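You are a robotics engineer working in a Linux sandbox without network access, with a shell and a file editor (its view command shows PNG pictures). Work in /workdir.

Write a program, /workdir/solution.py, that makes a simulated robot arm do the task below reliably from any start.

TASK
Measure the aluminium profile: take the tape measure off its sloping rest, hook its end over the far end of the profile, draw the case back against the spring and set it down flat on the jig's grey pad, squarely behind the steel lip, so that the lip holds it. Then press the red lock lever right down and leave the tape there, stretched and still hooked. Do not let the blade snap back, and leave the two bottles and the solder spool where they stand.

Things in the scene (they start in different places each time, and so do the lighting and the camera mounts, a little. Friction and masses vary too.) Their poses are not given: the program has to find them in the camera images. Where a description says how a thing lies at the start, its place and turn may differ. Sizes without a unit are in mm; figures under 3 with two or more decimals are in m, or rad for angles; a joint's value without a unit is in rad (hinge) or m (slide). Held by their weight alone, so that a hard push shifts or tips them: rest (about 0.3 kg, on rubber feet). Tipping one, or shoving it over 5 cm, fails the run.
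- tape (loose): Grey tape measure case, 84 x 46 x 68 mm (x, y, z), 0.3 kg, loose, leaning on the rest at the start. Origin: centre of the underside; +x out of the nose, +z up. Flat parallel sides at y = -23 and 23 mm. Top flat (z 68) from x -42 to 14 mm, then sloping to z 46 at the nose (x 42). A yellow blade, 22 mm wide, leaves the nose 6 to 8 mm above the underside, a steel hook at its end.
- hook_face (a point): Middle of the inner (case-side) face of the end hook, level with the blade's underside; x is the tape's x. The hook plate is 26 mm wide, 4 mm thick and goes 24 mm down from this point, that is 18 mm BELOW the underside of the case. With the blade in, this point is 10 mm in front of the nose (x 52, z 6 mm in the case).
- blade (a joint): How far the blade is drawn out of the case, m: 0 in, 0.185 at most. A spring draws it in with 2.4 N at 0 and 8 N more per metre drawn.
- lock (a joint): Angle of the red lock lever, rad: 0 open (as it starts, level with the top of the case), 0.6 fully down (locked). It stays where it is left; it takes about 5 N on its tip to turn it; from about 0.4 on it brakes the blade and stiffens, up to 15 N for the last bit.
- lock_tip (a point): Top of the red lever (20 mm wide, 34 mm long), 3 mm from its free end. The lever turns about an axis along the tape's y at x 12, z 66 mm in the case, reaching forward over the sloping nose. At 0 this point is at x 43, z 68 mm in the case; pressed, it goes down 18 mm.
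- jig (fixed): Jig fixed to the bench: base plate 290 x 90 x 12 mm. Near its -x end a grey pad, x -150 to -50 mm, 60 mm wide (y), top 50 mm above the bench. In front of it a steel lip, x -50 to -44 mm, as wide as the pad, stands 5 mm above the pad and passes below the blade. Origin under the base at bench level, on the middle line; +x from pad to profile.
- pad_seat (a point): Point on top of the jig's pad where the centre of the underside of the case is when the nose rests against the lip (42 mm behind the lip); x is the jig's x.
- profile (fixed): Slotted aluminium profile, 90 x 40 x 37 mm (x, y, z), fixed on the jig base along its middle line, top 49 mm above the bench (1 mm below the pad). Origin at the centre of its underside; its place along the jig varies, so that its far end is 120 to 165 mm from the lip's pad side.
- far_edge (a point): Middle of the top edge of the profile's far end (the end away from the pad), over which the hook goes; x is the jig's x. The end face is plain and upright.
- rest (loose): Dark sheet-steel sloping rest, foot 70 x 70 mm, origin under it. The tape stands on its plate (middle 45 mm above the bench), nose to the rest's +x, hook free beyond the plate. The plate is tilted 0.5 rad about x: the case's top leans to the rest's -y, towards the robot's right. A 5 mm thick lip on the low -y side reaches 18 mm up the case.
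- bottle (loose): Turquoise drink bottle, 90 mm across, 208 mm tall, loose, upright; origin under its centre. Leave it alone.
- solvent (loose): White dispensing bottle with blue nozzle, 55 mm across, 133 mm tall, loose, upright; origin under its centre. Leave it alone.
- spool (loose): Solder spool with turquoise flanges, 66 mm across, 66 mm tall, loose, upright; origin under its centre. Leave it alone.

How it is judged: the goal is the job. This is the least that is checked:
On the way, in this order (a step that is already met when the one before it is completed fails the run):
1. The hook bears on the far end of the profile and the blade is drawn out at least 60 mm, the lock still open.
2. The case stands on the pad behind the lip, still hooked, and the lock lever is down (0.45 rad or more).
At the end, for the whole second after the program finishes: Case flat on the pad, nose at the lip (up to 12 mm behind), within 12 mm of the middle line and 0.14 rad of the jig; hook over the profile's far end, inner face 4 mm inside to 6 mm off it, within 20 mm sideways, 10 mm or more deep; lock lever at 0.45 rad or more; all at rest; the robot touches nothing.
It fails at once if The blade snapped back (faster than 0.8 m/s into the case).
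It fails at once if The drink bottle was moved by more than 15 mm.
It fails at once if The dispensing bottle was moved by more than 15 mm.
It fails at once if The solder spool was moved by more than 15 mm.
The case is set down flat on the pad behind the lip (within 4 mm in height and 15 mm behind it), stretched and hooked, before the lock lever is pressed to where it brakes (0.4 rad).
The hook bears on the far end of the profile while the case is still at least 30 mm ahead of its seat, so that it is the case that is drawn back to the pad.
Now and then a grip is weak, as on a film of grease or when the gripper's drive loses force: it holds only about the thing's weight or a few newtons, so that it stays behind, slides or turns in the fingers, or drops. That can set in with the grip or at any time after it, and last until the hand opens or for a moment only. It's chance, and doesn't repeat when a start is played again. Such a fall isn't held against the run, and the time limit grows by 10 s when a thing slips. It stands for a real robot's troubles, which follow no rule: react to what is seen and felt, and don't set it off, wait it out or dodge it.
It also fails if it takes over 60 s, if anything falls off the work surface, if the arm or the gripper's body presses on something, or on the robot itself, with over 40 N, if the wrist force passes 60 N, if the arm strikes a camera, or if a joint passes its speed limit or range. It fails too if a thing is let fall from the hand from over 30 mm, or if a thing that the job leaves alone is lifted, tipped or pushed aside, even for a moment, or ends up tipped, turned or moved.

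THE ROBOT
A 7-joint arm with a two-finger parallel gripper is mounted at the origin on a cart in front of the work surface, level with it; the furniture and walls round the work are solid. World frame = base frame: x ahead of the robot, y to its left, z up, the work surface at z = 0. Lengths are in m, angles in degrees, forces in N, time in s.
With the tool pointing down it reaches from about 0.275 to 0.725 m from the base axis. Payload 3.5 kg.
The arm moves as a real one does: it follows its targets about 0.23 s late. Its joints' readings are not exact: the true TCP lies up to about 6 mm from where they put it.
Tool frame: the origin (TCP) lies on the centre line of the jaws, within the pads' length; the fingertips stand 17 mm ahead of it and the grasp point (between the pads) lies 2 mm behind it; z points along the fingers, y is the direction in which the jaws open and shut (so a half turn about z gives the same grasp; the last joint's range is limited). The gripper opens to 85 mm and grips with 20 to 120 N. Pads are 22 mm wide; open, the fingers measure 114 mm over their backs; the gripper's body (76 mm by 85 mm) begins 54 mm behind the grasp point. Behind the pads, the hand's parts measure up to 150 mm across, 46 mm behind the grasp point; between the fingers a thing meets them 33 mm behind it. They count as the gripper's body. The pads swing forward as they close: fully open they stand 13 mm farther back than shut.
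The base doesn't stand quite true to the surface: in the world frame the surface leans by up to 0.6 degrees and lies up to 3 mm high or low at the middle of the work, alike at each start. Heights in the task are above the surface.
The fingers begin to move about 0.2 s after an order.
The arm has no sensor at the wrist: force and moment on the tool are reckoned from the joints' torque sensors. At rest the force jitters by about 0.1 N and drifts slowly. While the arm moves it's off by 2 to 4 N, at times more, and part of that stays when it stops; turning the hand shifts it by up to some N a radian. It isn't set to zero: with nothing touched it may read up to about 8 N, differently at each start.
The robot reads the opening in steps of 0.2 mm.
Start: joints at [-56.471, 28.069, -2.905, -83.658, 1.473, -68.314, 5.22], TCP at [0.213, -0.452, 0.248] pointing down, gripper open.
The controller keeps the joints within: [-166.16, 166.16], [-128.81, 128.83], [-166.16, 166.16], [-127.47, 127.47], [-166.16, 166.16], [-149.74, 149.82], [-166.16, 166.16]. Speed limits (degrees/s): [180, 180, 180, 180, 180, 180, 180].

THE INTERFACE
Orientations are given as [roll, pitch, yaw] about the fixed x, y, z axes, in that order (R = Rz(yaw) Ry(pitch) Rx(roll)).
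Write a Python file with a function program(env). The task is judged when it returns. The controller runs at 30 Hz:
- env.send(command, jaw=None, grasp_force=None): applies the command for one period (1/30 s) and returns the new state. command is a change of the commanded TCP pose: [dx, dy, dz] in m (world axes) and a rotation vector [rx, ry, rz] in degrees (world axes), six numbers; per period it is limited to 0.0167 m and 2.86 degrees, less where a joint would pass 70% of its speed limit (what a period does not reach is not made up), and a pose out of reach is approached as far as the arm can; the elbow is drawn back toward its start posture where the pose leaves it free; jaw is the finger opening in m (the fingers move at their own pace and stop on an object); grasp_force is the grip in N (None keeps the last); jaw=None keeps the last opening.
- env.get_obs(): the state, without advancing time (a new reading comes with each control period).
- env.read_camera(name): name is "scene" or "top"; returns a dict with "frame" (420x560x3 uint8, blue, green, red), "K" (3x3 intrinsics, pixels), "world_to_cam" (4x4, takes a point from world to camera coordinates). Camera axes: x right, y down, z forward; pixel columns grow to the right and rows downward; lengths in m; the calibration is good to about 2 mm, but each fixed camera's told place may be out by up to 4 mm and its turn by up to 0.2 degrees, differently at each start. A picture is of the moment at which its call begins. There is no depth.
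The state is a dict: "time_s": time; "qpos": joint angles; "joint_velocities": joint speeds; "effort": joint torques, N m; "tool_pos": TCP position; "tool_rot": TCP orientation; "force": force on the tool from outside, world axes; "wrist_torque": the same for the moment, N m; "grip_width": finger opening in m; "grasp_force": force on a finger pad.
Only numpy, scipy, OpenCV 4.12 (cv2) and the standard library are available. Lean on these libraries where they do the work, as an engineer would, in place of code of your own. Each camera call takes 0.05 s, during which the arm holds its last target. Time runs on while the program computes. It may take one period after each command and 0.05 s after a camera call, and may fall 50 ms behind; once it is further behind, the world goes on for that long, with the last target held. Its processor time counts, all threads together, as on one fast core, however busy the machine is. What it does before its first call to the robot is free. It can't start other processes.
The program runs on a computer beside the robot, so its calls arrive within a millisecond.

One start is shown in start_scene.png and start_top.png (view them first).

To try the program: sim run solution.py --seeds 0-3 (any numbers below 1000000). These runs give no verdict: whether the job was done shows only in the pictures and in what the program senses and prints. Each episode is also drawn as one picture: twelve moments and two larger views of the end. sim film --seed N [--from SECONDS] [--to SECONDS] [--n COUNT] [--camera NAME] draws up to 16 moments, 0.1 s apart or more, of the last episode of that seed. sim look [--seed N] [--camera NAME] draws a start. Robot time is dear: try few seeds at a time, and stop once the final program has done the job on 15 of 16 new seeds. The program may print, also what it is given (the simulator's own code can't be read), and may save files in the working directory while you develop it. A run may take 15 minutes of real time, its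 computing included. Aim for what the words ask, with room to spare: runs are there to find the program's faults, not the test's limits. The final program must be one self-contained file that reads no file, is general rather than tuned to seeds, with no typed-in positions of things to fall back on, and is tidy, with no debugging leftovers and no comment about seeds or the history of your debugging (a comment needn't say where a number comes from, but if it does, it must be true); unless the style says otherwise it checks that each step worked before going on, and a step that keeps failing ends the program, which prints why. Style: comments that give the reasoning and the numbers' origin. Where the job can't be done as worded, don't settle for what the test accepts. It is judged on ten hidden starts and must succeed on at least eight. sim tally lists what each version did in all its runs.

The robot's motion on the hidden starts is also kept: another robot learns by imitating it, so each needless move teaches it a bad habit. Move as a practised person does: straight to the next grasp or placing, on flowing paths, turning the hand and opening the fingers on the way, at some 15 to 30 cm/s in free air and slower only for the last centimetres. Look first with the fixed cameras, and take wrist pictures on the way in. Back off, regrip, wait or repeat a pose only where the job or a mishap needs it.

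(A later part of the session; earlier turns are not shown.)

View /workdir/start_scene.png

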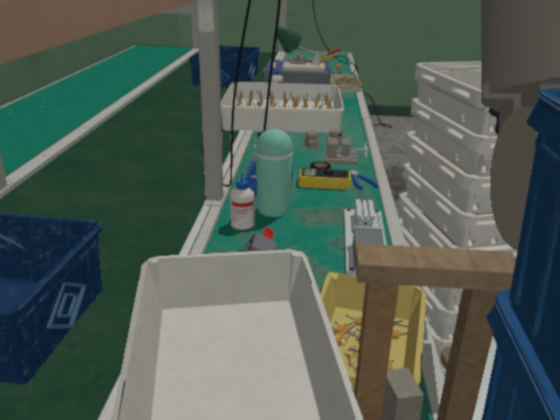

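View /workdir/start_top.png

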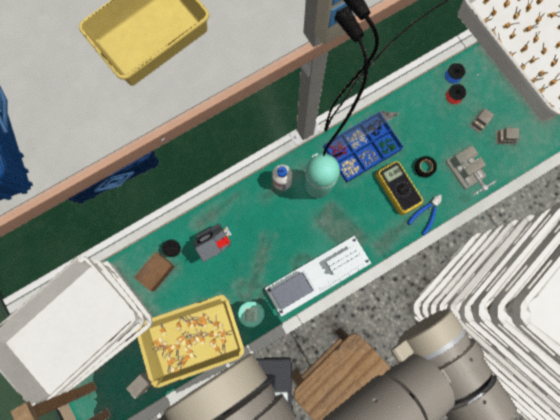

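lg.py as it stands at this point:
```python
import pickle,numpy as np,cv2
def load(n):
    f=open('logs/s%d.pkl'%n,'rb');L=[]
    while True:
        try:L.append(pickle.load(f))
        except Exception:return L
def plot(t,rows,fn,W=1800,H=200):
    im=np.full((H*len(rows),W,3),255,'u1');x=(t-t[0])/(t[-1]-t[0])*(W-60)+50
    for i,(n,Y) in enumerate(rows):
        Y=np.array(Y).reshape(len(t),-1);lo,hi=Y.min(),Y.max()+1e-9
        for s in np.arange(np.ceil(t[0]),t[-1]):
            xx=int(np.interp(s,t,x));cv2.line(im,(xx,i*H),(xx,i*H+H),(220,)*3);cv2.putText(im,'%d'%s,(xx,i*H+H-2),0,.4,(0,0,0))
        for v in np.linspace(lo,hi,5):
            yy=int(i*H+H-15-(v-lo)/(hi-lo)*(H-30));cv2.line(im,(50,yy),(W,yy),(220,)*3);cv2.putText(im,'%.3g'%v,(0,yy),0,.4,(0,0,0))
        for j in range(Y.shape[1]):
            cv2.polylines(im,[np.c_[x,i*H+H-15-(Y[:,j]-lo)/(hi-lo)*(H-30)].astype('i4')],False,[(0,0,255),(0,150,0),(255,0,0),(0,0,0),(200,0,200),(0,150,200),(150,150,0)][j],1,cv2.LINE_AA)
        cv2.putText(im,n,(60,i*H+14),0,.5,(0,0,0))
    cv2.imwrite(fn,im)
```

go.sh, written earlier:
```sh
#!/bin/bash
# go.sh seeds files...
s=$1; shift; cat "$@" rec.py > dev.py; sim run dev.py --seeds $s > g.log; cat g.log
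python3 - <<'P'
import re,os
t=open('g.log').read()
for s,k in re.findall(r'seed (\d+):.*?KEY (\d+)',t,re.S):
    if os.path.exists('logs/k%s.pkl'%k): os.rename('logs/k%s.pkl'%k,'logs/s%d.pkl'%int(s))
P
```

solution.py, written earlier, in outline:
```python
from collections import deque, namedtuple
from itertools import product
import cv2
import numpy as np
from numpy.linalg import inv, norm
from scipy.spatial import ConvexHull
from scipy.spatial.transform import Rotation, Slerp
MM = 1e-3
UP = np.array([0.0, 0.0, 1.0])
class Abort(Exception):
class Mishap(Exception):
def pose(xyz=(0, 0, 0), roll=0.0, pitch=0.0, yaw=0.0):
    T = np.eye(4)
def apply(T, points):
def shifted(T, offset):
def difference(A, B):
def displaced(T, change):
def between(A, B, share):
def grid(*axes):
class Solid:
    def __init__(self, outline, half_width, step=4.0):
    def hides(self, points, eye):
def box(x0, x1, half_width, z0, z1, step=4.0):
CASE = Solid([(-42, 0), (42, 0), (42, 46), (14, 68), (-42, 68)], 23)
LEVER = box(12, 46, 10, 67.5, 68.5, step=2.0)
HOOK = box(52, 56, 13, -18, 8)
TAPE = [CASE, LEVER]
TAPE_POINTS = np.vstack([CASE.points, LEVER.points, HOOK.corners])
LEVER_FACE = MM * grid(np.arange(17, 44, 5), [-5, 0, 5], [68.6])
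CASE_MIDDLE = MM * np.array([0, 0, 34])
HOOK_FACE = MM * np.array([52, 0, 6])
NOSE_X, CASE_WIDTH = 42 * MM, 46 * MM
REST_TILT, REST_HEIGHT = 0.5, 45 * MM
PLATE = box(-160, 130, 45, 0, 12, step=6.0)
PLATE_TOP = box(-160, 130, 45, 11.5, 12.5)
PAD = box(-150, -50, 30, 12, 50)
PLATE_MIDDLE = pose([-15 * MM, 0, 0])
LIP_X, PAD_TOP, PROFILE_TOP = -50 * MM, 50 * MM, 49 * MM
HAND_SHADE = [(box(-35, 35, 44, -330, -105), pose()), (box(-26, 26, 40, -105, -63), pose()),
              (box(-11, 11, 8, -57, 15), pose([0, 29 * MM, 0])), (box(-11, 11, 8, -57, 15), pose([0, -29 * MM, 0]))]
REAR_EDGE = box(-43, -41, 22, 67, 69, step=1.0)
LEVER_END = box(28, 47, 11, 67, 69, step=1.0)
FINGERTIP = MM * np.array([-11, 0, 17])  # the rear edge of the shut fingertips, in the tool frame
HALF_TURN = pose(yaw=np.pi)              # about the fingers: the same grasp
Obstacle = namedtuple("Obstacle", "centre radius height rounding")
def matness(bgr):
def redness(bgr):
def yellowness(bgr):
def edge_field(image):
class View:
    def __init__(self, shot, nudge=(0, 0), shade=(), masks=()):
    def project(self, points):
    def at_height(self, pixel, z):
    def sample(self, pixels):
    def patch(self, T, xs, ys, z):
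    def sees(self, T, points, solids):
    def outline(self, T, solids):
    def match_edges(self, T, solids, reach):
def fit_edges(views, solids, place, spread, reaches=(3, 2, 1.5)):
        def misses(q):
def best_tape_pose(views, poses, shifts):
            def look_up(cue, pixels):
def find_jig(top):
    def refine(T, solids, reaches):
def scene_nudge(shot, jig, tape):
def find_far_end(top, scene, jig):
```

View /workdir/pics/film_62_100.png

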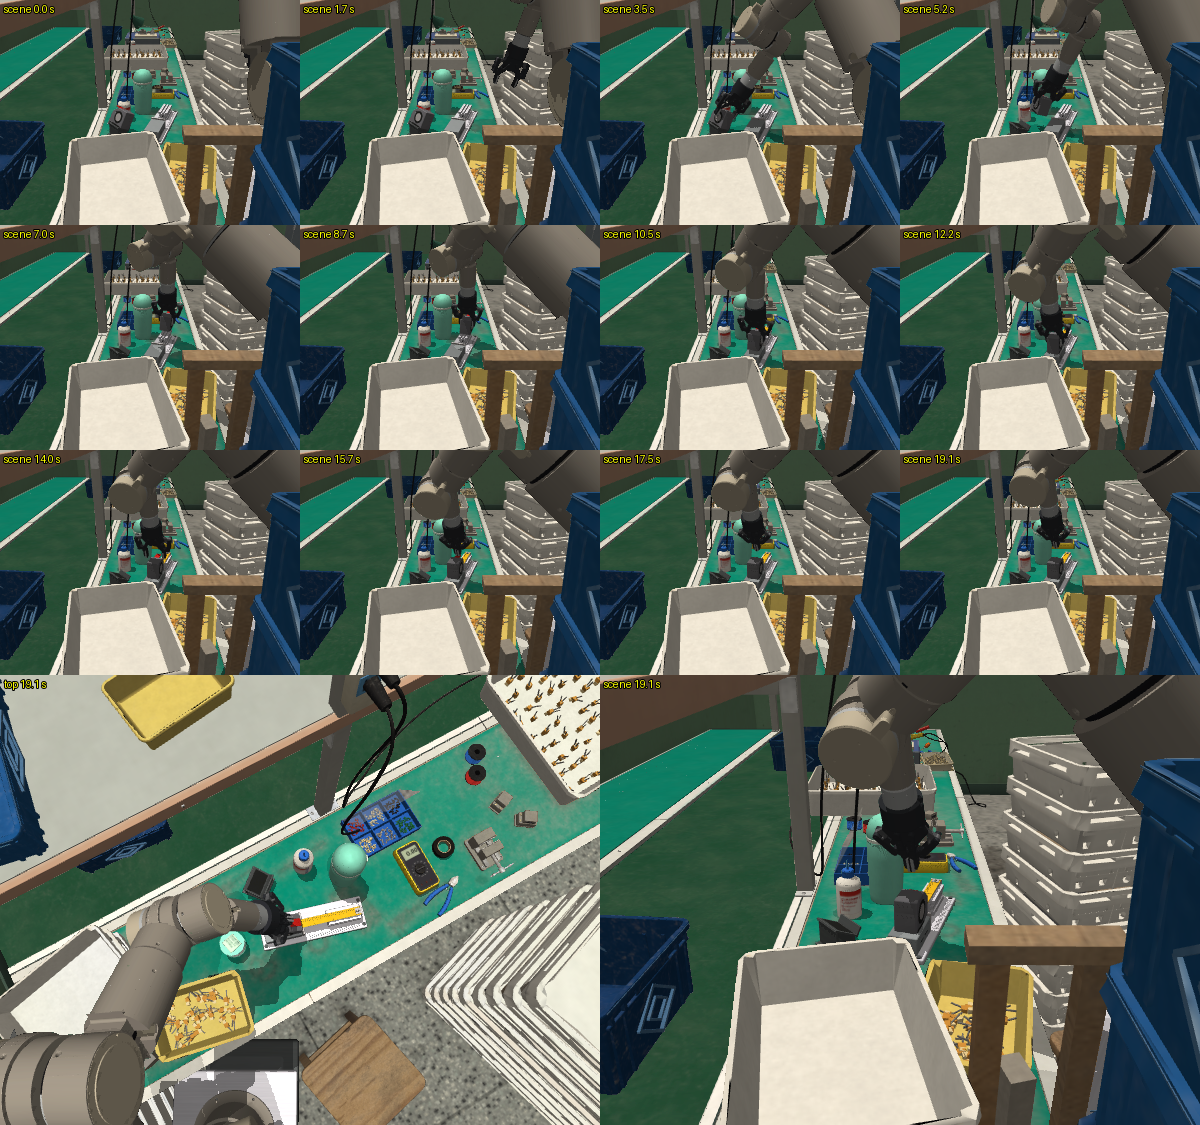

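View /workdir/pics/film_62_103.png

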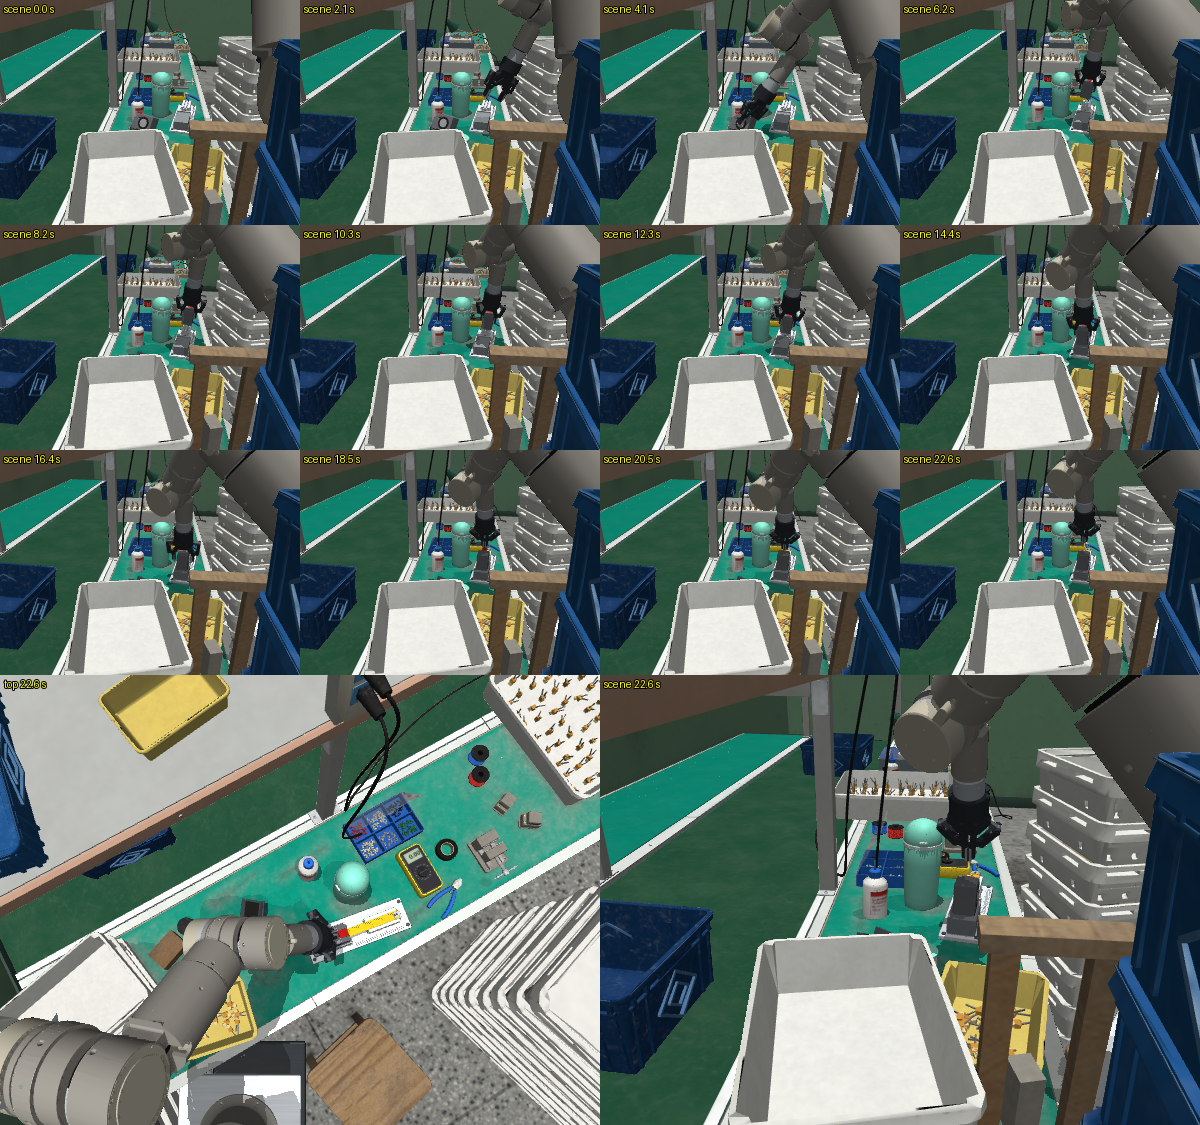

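```bash
cd /workdir && sim film --seed 103 --from 6.2 --to 13.4 --n 16 --camera top; sim look --seed 103 --camera top; sim look --seed 103 --camera scene; sim tally | tail -3; cat grab.py
```

```text
picture: /workdir/pics/part_2_103.png
picture: /workdir/pics/look_2.png
picture: /workdir/pics/look_3.png
version 15, dev.py: 1 runs, on seeds 13; peak wrist force 2 N, highest fall 0 mm, largest shift of a thing to be left alone 0 mm
version 16, dev.py: 2 runs, on seeds 0,15; peak wrist force 34 N, highest fall 0 mm, largest shift of a thing to be left alone 1 mm
version 17, solution.py as it stands: 4 runs, on seeds 100-103; peak wrist force 34 N, highest fall 0 mm, largest shift of a thing to be left alone 8 mm
import numpy as np, pickle
def program(env):
    d={'obs':env.get_obs()}
    for n in ('scene','top'):
        d[n]=[env.read_camera(n) for _ in range(3)]
    k='%05d'%(int(abs(d['top'][0]['world_to_cam'][0,3])*1e7)%100000)
    pickle.dump(d,open('data/k%s.pkl'%k,'wb'))
    print('KEY',k)
```

View /workdir/pics/part_2_103.png

View /workdir/pics/look_3.png

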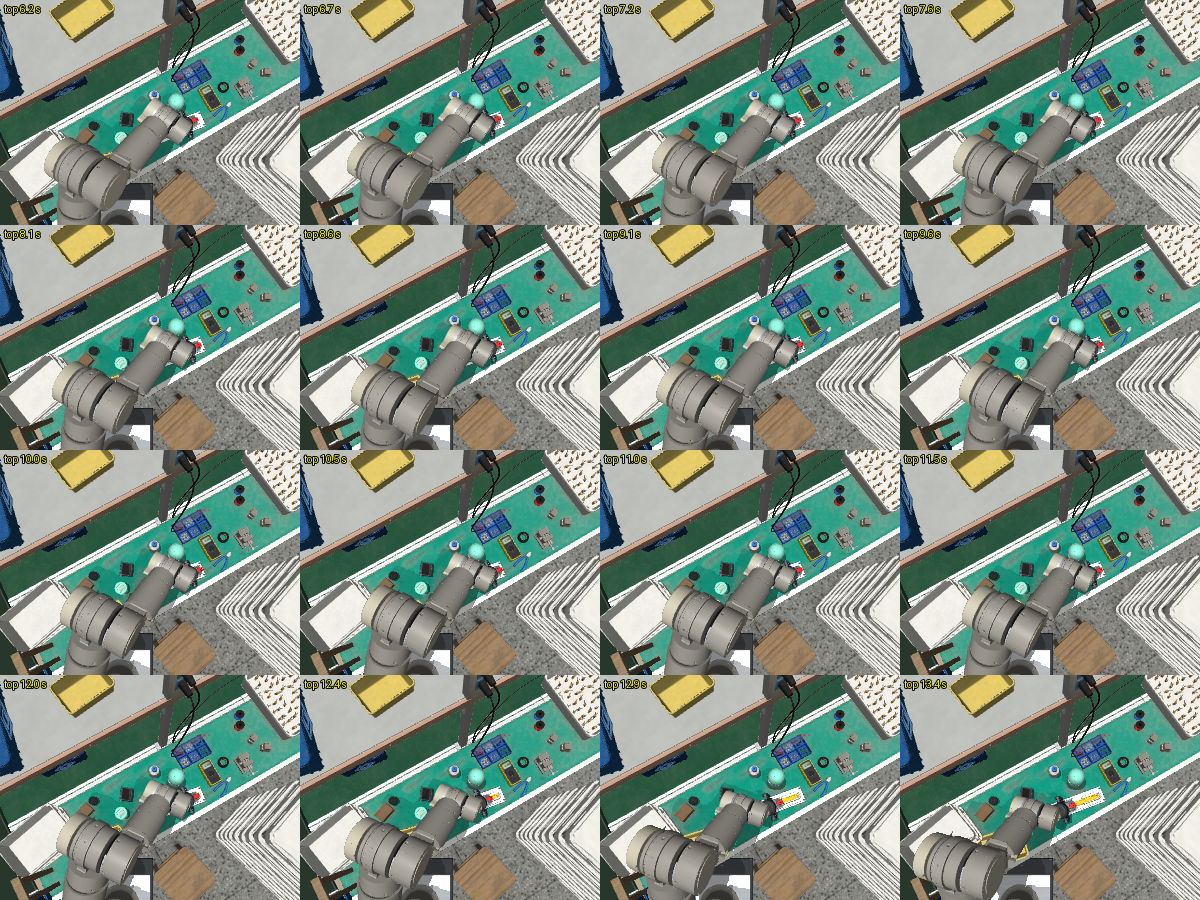

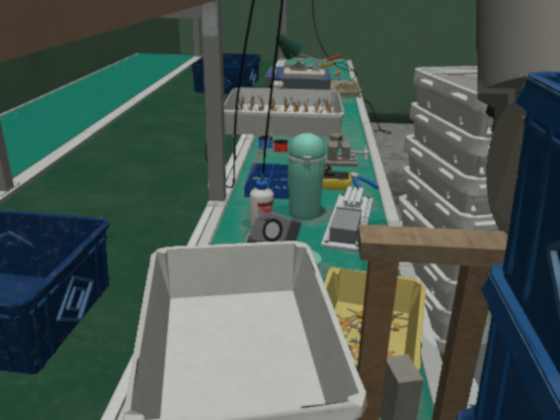

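```bash
cd /workdir && cat rec.py; cat pl.py; cat sh.py; ./go.sh 103 solution.py; sim tally | tail -3
```

View /workdir/pics/film_62_101.png

View /workdir/pics/film_62_102.png

```text

# ---- development recorder
import pickle as _pk, traceback as _tb
class _Rec:
    def __init__(s,env): s.e=env; s.f=None
    def w(s,x):
        if s.f: s.f.write(_pk.dumps(x))
    def get_obs(s): return s.e.get_obs()
    def send(s,c,jaw=None,grasp_force=None):
        o=s.e.send(c,jaw=jaw,grasp_force=grasp_force); s.w(('cmd',o,(np.array(c),jaw))); return o
    def read_camera(s,n):
        o=s.e.get_obs(); c=s.e.read_camera(n)
        if s.f is None:
            k='%05d'%(int(abs(c['world_to_cam'][0,3])*1e7)%100000); print('KEY',k); s.f=open('logs/k%s.pkl'%k,'wb',buffering=0)
        s.w((n,o,c)); return c
_program=program
def program(env):
    try: _program(_Rec(env))
    except Exception: print(_tb.format_exc())
from lg import *
import sys
L=[l for l in load(int(sys.argv[1])) if l[0]=='cmd']
g=lambda k:np.array([l[1][k] for l in L]);t=g('time_s');c=np.cumsum([l[2][0][:3] for l in L],0)+g('tool_pos')[0]
m=(t>float(sys.argv[2]))&(t<float(sys.argv[3])) if len(sys.argv)>2 else t>-1
v=np.gradient(g('tool_pos'),t,axis=0)
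plot(t[m],[('vel',v[m]),('z',np.c_[c[:,2],g('tool_pos')[:,2]][m]),('F',g('force')[m]),('M',g('wrist_torque')[m]),('w',g('grip_width')[m]),('gf',g('grasp_force')[m])],'p.png')
from lg import *
from tv import *
import sys
L=[l for l in load(int(sys.argv[1])) if l[0]!='cmd']
a0=int(sys.argv[2]) if len(sys.argv)>2 else 0
b0=int(sys.argv[3]) if len(sys.argv)>3 else 99
R=[]
for n,o,c in L[a0:b0]:
    v=View(c);a,_=crop(v,o['tool_pos'],96,96,5);cv2.putText(a,'%s %.1f'%(n,o['time_s']),(5,20),0,.6,(0,0,255),2);R.append(a)
while len(R)%4:R.append(R[0]*0)
cv2.imwrite('p.png',np.vstack([np.hstack(R[i:i+4]) for i in range(0,len(R),4)]))
seed 103: ran (22.57 s, 0.28 s of it while the program computed)
  peaks (forces smoothed over 0.04 s; joint_speed as a share of its limit): {'wrist_N': 31.61, 'joint_speed': 0.4}
  printed:
    KEY 91875
    Done: hooked, seated +0 mm from the middle line, lever pressed 12.2 mm to its stop.
seed 103 drawn, picture: /workdir/pics/film_63_103.png
1 run
archived 10
version 16, dev.py: 2 runs, on seeds 0,15; peak wrist force 34 N, highest fall 0 mm, largest shift of a thing to be left alone 1 mm
version 17, solution.py as it stands: 4 runs, on seeds 100-103; peak wrist force 34 N, highest fall 0 mm, largest shift of a thing to be left alone 8 mm
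version 18, dev.py: 1 runs, on seeds 103; peak wrist force 32 N, highest fall 0 mm, largest shift of a thing to be left alone 8 mm
```

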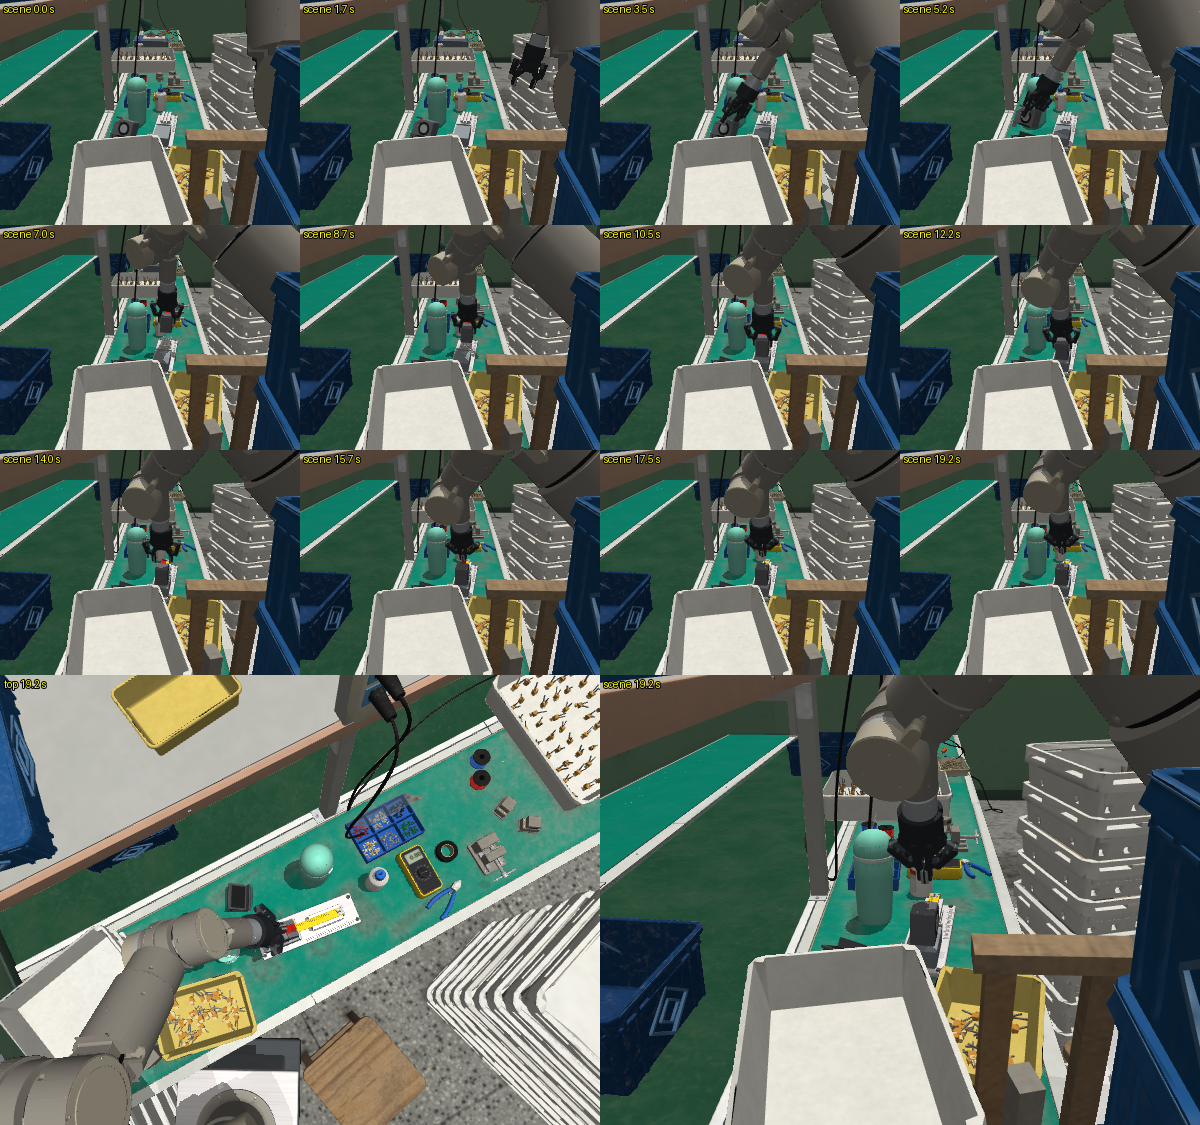

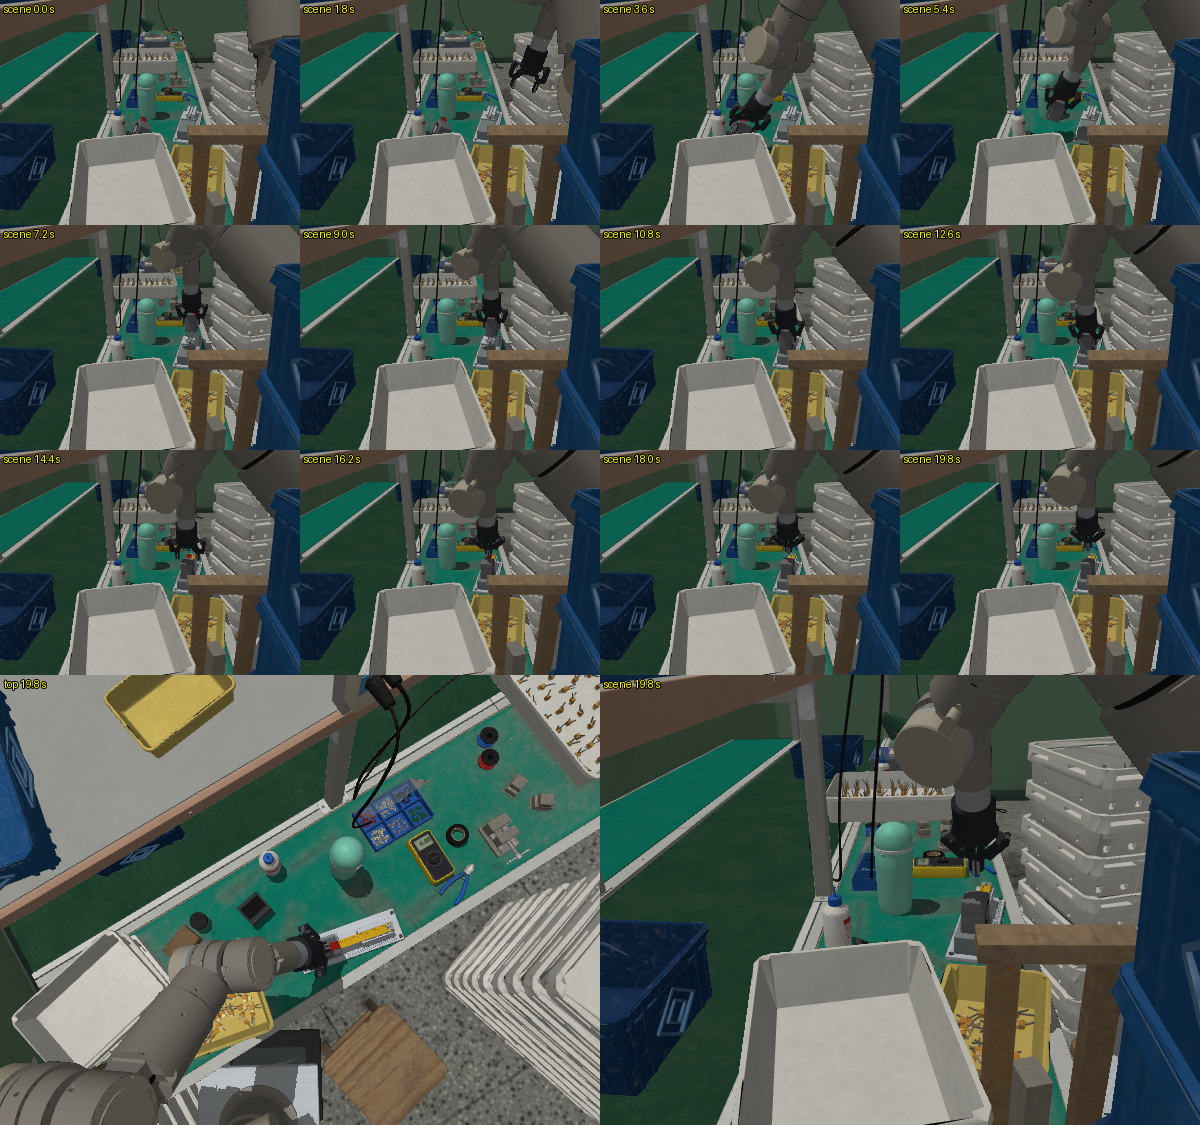

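```bash
cd /workdir && python3 pl.py 103 2.5 14 && cp p.png p1.png && python3 sh.py 103 0 8 && python3 - <<'E'
from lg import *
import solution as S, cv2
L=load(103); C=[l for l in L if l[0]!='cmd']
print([(l[0],round(l[1]['time_s'],1)) for l in C])
class E:
    def read_camera(s,n): return [l[2] for l in C if l[0]==n][0]
    def get_obs(s): return C[0][1]
j=S.Job(E()); print(j.jig[:3,3],j.far_end,j.roll,j.nudge,j.obstacles,j.on_rest[:3,3])
tops=[l[2]['frame'] for l in C if l[0]=='top']
R=[cv2.resize(t[130:310,130:400],None,fx=3,fy=3,interpolation=cv2.INTER_CUBIC) for t in (tops[0],tops[1],tops[-1])]
R.append(cv2.absdiff(R[0],R[1]))
cv2.imwrite('p2.png',np.vstack([np.hstack(R[:2]),np.hstack(R[2:])]))
E
```

View /workdir/p1.png

View /workdir/p2.png

```text
[('top', 0.0), ('scene', 0.1), ('scene', 6.2), ('top', 6.3), ('scene', 8.4), ('top', 8.4), ('top', 13.3), ('top', 17.5), ('top', 21.2), ('scene', 21.2)]
[ 0.53795974 -0.31906597  0.        ] 0.079 0.12 {'top': (0, 0), 'scene': array([ 3.70883872, -4.89077877])} [Obstacle(centre=array([ 0.639, -0.278]), radius=0.045, height=0.20800000000000002, rounding=0.045), Obstacle(centre=array([ 0.696, -0.17 ]), radius=0.028, height=0.133, rounding=0.025), Obstacle(centre=array([0.471, 0.004]), radius=0.033, height=0.066, rounding=0.0)] [ 0.57116259 -0.02577207  0.045     ]
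```

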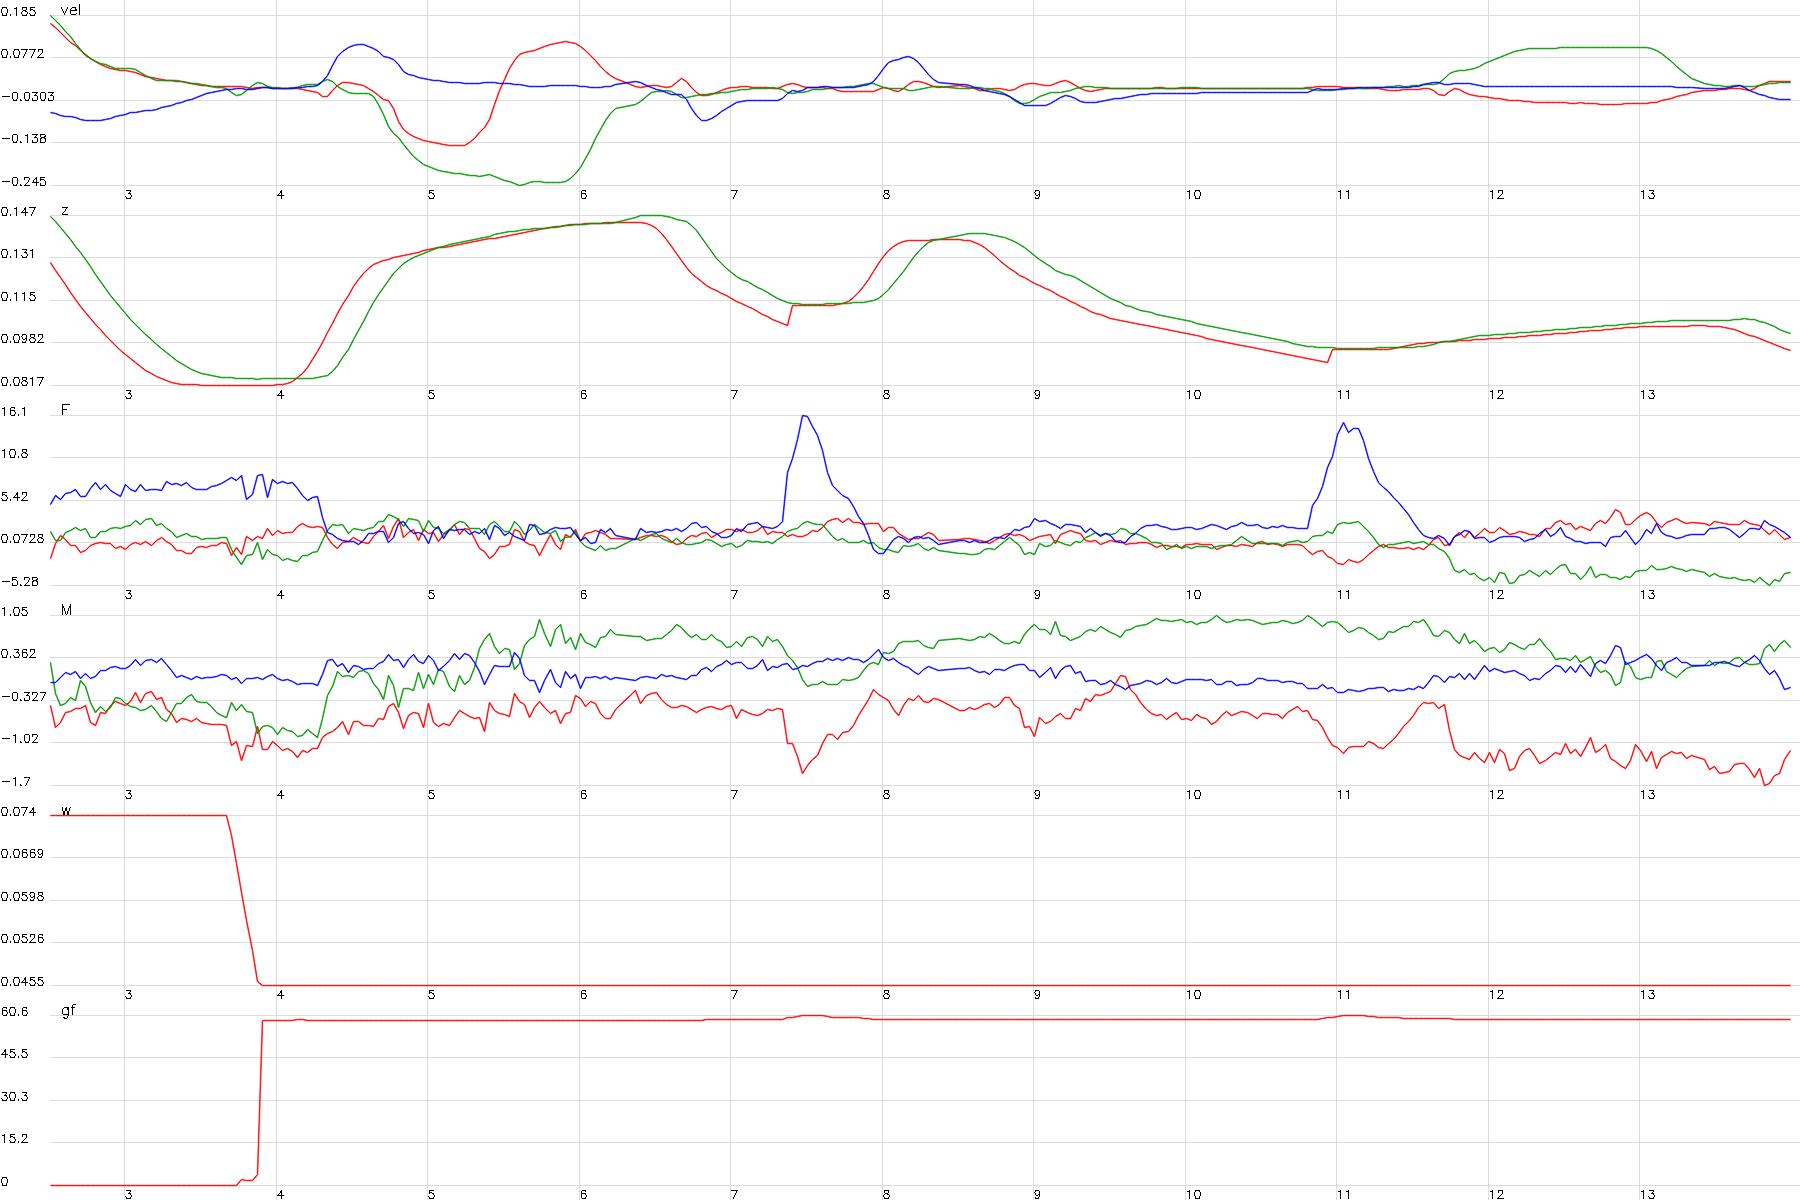

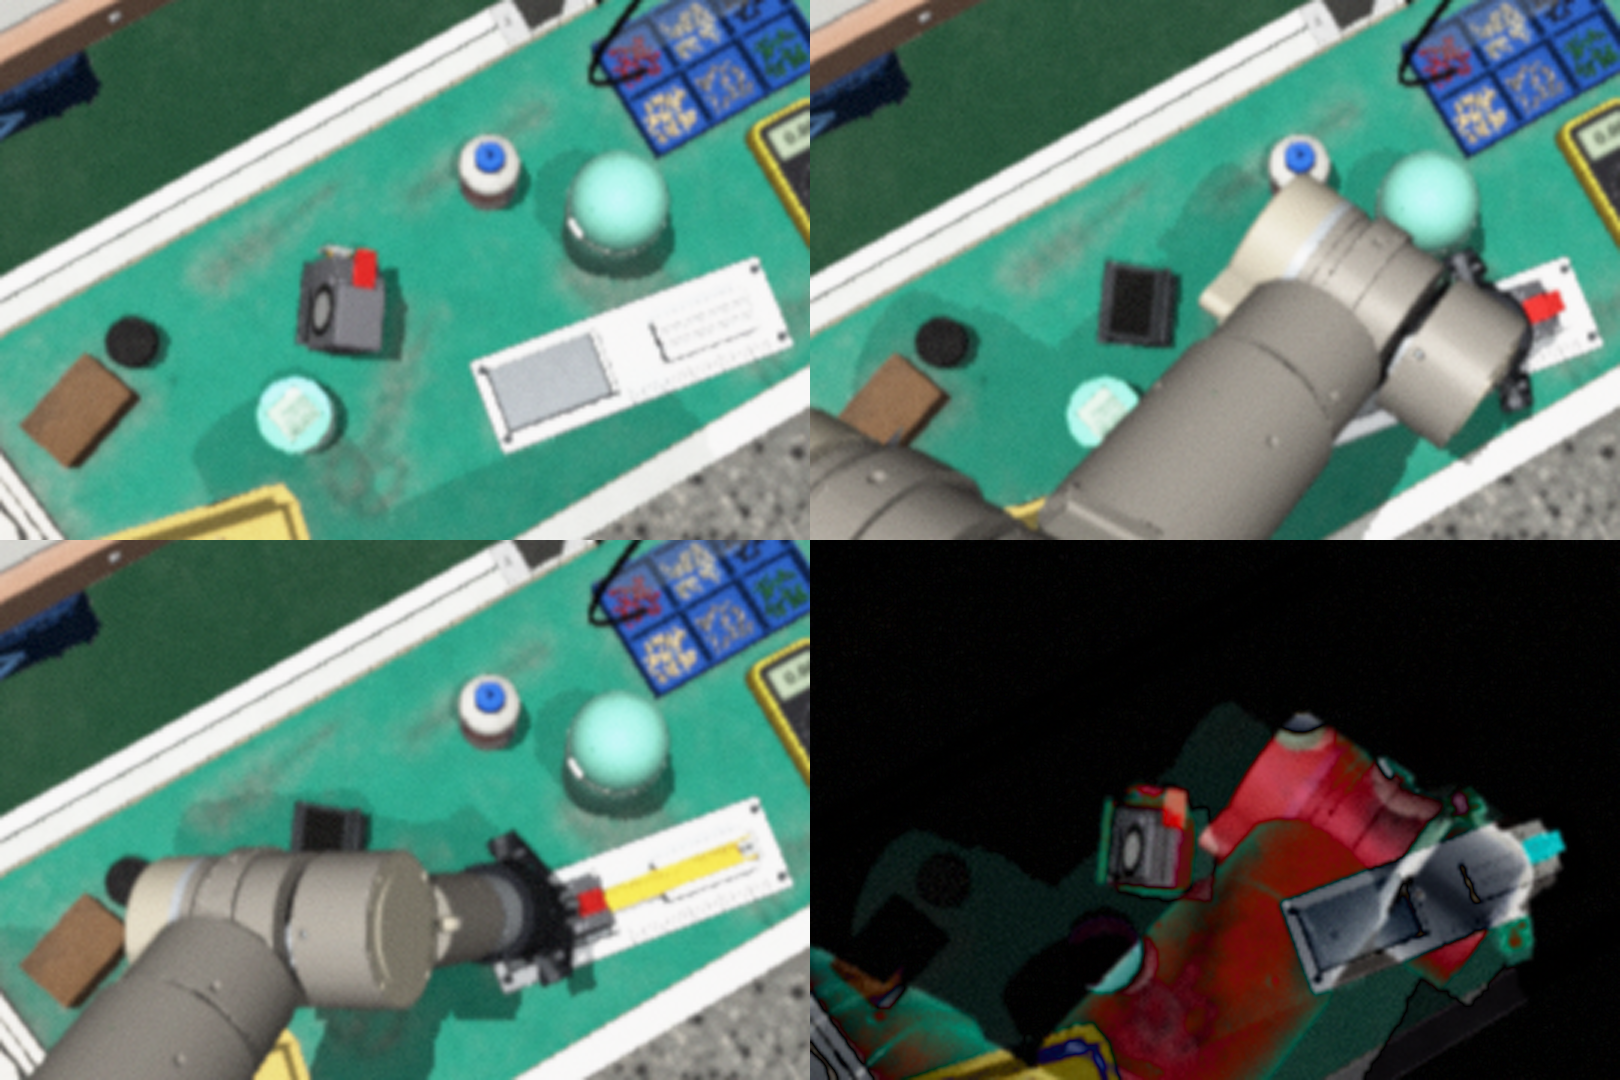

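```bash
cd /workdir && cat lg.py | head -30; ls data logs | tr '\n' ' '; cat > fe.py <<'E'
from lg import *
import solution as S, cv2, pickle, glob, re
MM=1e-3
def shots():
    for f in sorted(glob.glob('data/s0*.pkl')):
        d=pickle.load(open(f,'rb')); yield int(f[6:9]),d['top'][0],d['scene'][0]
    for f in sorted(glob.glob('logs/s1??.pkl')):
        n=int(f[6:9]); C=[l for l in load(n) if l[0]!='cmd']; yield n,C[0][2],C[1][2]
if __name__=='__main__':
  R=[]
  for n,t,s in shots():
    top=S.View(t); jig=S.find_jig(top); tape=S.find_tape_on_rest(top); nu=S.scene_nudge(s,jig,tape); sc=S.View(s,nu)
    fe=S.find_far_end(top,sc,jig)
    xs, ys = np.arange(-50, 150) * MM, np.arange(-18, 19, 2) * MM
    ends = np.flatnonzero((xs > 66 * MM) & (xs < 120 * MM))
    side = sc.patch(jig, xs, ys, S.PROFILE_TOP).mean(0)
    above = top.patch(jig, xs, ys, S.PROFILE_TOP).mean((0, 2))
    far = np.array([S.norm(side[e - 2:e + 3].mean(0) - side[e + 4:e + 9].mean(0)) for e in ends])
    near = np.array([above[e - 89:e - 85].mean() - above[e - 95:e - 91].mean() for e in ends])
    print(n,nu.round(1),round(fe*1e3),'far',round(xs[ends[far.argmax()]]*1e3),int(far.max()),'near',round(xs[ends[near.argmax()]]*1e3),int(near.max()), 'eye',S.apply(S.inv(jig),top.eye).round(2))
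    y2=np.arange(-45,46)*MM
    a=np.hstack([v.patch(jig,xs,y2,S.PROFILE_TOP) for v in (top,sc)]).clip(0,255).astype(np.uint8)
    a=cv2.resize(a,None,fx=1.5,fy=1.5)
    for x in (fe*1e3+50-90,fe*1e3+50,fe*1e3+250): cv2.line(a,(int(x*1.5),0),(int(x*1.5),30),(0,0,255))
    cv2.putText(a,str(n),(2,14),0,.5,(255,0,0),2);R.append(a)
  while len(R)%3:R.append(R[0]*0)
  cv2.imwrite('p.png',np.vstack([np.hstack(R[i:i+3]) for i in range(0,len(R),3)]))
E
python3 fe.py; python3 - <<'E'
from lg import *
import glob,solution as S
for f in sorted(glob.glob('logs/s*.pkl'),key=lambda f:int(f[6:-4])):
    n=int(f[6:-4]);L=[l[1] for l in load(n) if l[0]=='cmd']
    w=np.array([o['grip_width'] for o in L]);gf=np.array([o['grasp_force'] for o in L]);F=np.array([o['force'] for o in L])
    if gf.max()<20: continue
    k=np.argmax(gf>20); 
    y=S.pose((0,0,0),*np.radians(L[k]['tool_rot']))[:3,1]; y*=np.sign(y[2])
    print(n,(w[k-6:k+1]*1e3).round(),gf[k-6:k+1].round(1),((F[k-6:k+3]-F[k-10:k-6].mean(0))@y).round(1))
E
```

View /workdir/p.png

```text
import pickle,numpy as np,cv2
def load(n):
    f=open('logs/s%d.pkl'%n,'rb');L=[]
    while True:
        try:L.append(pickle.load(f))
        except Exception:return L
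def plot(t,rows,fn,W=1800,H=200):
    im=np.full((H*len(rows),W,3),255,'u1');x=(t-t[0])/(t[-1]-t[0])*(W-60)+50
    for i,(n,Y) in enumerate(rows):
        Y=np.array(Y).reshape(len(t),-1);lo,hi=Y.min(),Y.max()+1e-9
        for s in np.arange(np.ceil(t[0]),t[-1]):
            xx=int(np.interp(s,t,x));cv2.line(im,(xx,i*H),(xx,i*H+H),(220,)*3);cv2.putText(im,'%d'%s,(xx,i*H+H-2),0,.4,(0,0,0))
        for v in np.linspace(lo,hi,5):
            yy=int(i*H+H-15-(v-lo)/(hi-lo)*(H-30));cv2.line(im,(50,yy),(W,yy),(220,)*3);cv2.putText(im,'%.3g'%v,(0,yy),0,.4,(0,0,0))
        for j in range(Y.shape[1]):
            cv2.polylines(im,[np.c_[x,i*H+H-15-(Y[:,j]-lo)/(hi-lo)*(H-30)].astype('i4')],False,[(0,0,255),(0,150,0),(255,0,0),(0,0,0),(200,0,200),(0,150,200),(150,150,0)][j],1,cv2.LINE_AA)
        cv2.putText(im,n,(60,i*H+14),0,.5,(0,0,0))
    cv2.imwrite(fn,im)
data: s000.pkl s001.pkl s002.pkl s003.pkl s004.pkl s005.pkl s006.pkl s007.pkl s008.pkl s009.pkl s010.pkl s011.pkl s012.pkl s013.pkl s014.pkl s015.pkl s016.pkl s017.pkl s018.pkl s019.pkl  logs: s0.pkl s1.pkl s10.pkl s103.pkl s11.pkl s12.pkl s13.pkl s14.pkl s15.pkl s16.pkl s17.pkl s18.pkl s19.pkl s2.pkl s3.pkl s4.pkl s5.pkl s6.pkl s7.pkl s8.pkl s9.pkl 0 [3.2 1.2] 109 far 109 44 near 108 43 eye [-0.19 -0.09  1.39]
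1 [-1.2  0.5] 84 far 84 41 near 83 94 eye [-0.16 -0.05  1.38]
2 [0.9 3.5] 103 far 103 37 near 67 57 eye [-0.16 -0.09  1.41]
3 [-1.6 -0.1] 79 far 79 39 near 76 51 eye [-0.17 -0.08  1.41]
4 [-2.  -1.2] 99 far 99 46 near 99 50 eye [-0.14 -0.1   1.38]
5 [-2.6 -0.7] 77 far 77 42 near 73 92 eye [-0.23 -0.1   1.41]
6 [-1.3 -0.4] 117 far 117 38 near 116 43 eye [-0.07 -0.09  1.41]
7 [1.7 1.6] 104 far 104 43 near 103 72 eye [-0.12 -0.08  1.38]
8 [-1.9 -1. ] 79 far 79 44 near 76 58 eye [-0.22 -0.08  1.4 ]
9 [2.9 0.9] 103 far 103 50 near 103 66 eye [-0.15 -0.18  1.41]
10 [0.7 0.1] 95 far 95 39 near 94 84 eye [-0.16 -0.09  1.41]
11 [-0.7 -1.4] 70 far 70 36 near 79 16 eye [-0.13 -0.08  1.38]
12 [ 1.1 -0.9] 88 far 88 55 near 88 40 eye [-0.07 -0.11  1.41]
13 [ 2.4 -0.6] 73 far 73 47 near 76 27 eye [-0.07 -0.13  1.39]
14 [-0.7 -0.2] 101 far 101 15 near 100 43 eye [-0.13 -0.06  1.38]
15 [2.  0.8] 95 far 95 38 near 97 58 eye [-0.09 -0.1   1.38]
16 [-2.4  2.4] 77 far 77 49 near 77 72 eye [-0.12 -0.04  1.41]
17 [-3.  -0.6] 83 far 83 42 near 80 85 eye [-0.23 -0.11  1.38]
18 [2.1 0.5] 113 far 113 38 near 116 30 eye [-0.09 -0.11  1.41]
19 [ 2.2 -0.6] 85 far 85 48 near 85 77 eye [-0.15 -0.19  1.41]
103 [ 3.7 -4.9] 79 far 79 45 near 100 70 eye [-0.22 -0.11  1.4 ]
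0 [71. 66. 61. 56. 51. 46. 45.] [ 0.   0.   0.   0.   0.   2.8 60.2] [ 0.   0.   0.1  0.2  0.3 -3.5 -1.7 -0.4 -0.3]
1 [71. 66. 61. 56. 51. 46. 45.] [ 0.   0.   0.   0.8  1.5  8.9 53.6] [-0.1 -0.1 -0.9 -1.7 -3.2 -1.1 -2.2 -3.5 -2.1]
2 [71. 66. 61. 56. 51. 46. 45.] [ 0.   0.   0.   0.   0.8  6.  56.5] [ 0.1  0.2  0.1 -1.1 -2.3 -1.  -0.9 -1.4 -0.9]
3 [71. 66. 61. 56. 51. 46. 45.] [ 0.   0.   0.   0.   0.   3.9 61.4] [ 0.2  0.4  0.4  0.3  0.5 -0.9  1.3  1.3  1.4]
4 [71. 66. 61. 56. 51. 46. 45.] [ 0.   0.   0.   0.   0.   1.8 60.8] [ 0.3  0.3  0.2  0.2 -0.3 -2.6 -1.4 -0.3 -0.8]
5 [71. 66. 61. 56. 51. 46. 45.] [ 0.   0.   0.   0.   2.   3.7 62.7] [-0.2 -0.3 -0.4 -0.3 -0.5  7.   6.1  4.6  5.2]
6 [71. 66. 61. 56. 51. 46. 45.] [ 0.   0.   0.   0.   0.1  1.4 61.4] [-0.4 -0.5 -0.3 -0.1 -0.4 -3.2 -2.7 -2.1 -1.8]
7 [71. 66. 61. 56. 51. 46. 45.] [ 0.   0.   0.   0.   2.3  1.6 60.7] [-0.6 -0.4 -0.1  0.2 -4.  -2.3 -0.8 -1.5 -1.4]
8 [71. 66. 61. 56. 51. 46. 45.] [ 0.   0.   0.   0.   0.   0.7 61.1] [ 0.2  0.  -0.1 -0.   0.  -1.4 -0.3 -0.   0.4]
9 [71. 66. 61. 56. 51. 46. 45.] [ 0.   0.   0.   0.   1.8  4.8 57.2] [-0.3 -0.4 -0.6 -2.4 -3.1  0.8 -0.6 -0.9 -0.3]
10 [71. 66. 61. 56. 51. 46. 45.] [ 0.   0.   0.   0.   1.5  1.4 61.2] [ 0.1  0.2  0.4  0.  -3.5 -2.5 -2.3 -2.6 -2. ]
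11 [71. 66. 61. 56. 51. 46. 45.] [ 0.   0.   0.   0.   0.   3.9 61.5] [ 0.1  0.2  0.5  0.3  0.2  1.8 -1.   1.7  2.2]
12 [71. 66. 61. 56. 51. 46. 45.] [ 0.   0.   0.   0.   0.1  4.6 59. ] [-0.3 -0.2 -0.3 -0.4 -1.9 -1.8 -2.4 -1.5 -1.8]
14 [71. 66. 61. 56. 51. 46. 45.] [ 0.   0.   0.   0.   1.3  7.9 58.4] [-0.5 -0.3 -0.1 -0.3 -3.3 -1.5 -2.9 -3.6 -2.6]
15 [71. 66. 61. 56. 51. 46. 45.] [ 0.   0.   0.   0.   1.5  2.3 58.7] [ 0.1 -0.1 -0.2 -2.  -3.2 -2.3 -2.3 -3.8 -2.9]
16 [71. 66. 61. 56. 51. 46. 45.] [ 0.   0.   0.   0.   0.   4.3 61.5] [-0.1 -0.1  0.2 -0.   0.1  6.6 -0.4  2.2  3.2]
17 [71. 66. 61. 56. 51. 46. 45.] [ 0.   0.   0.   0.   0.   2.  59.9] [-0.1  0.3  0.4  0.2 -1.3 -1.9 -2.1 -2.2 -1.4]
18 [71. 66. 61. 56. 51. 46. 45.] [ 0.   0.   0.   1.5  1.5  1.7 59.5] [-0.2 -0.2 -2.3 -3.2 -3.2 -3.4 -2.2 -2.9 -2. ]
19 [71. 66. 61. 56. 51. 46. 45.] [ 0.   0.   0.   1.4  1.4  4.3 57. ] [-0.1 -0.1 -1.7 -3.3 -3.7 -1.7 -2.8 -3.2 -2.5]
103 [71. 66. 61. 56. 51. 46. 45.] [ 0.   0.   1.8  1.6  1.6  3.7 58.8] [-1.1 -2.  -2.5 -2.8 -2.4  0.  -1.7 -2.  -1.5]
```

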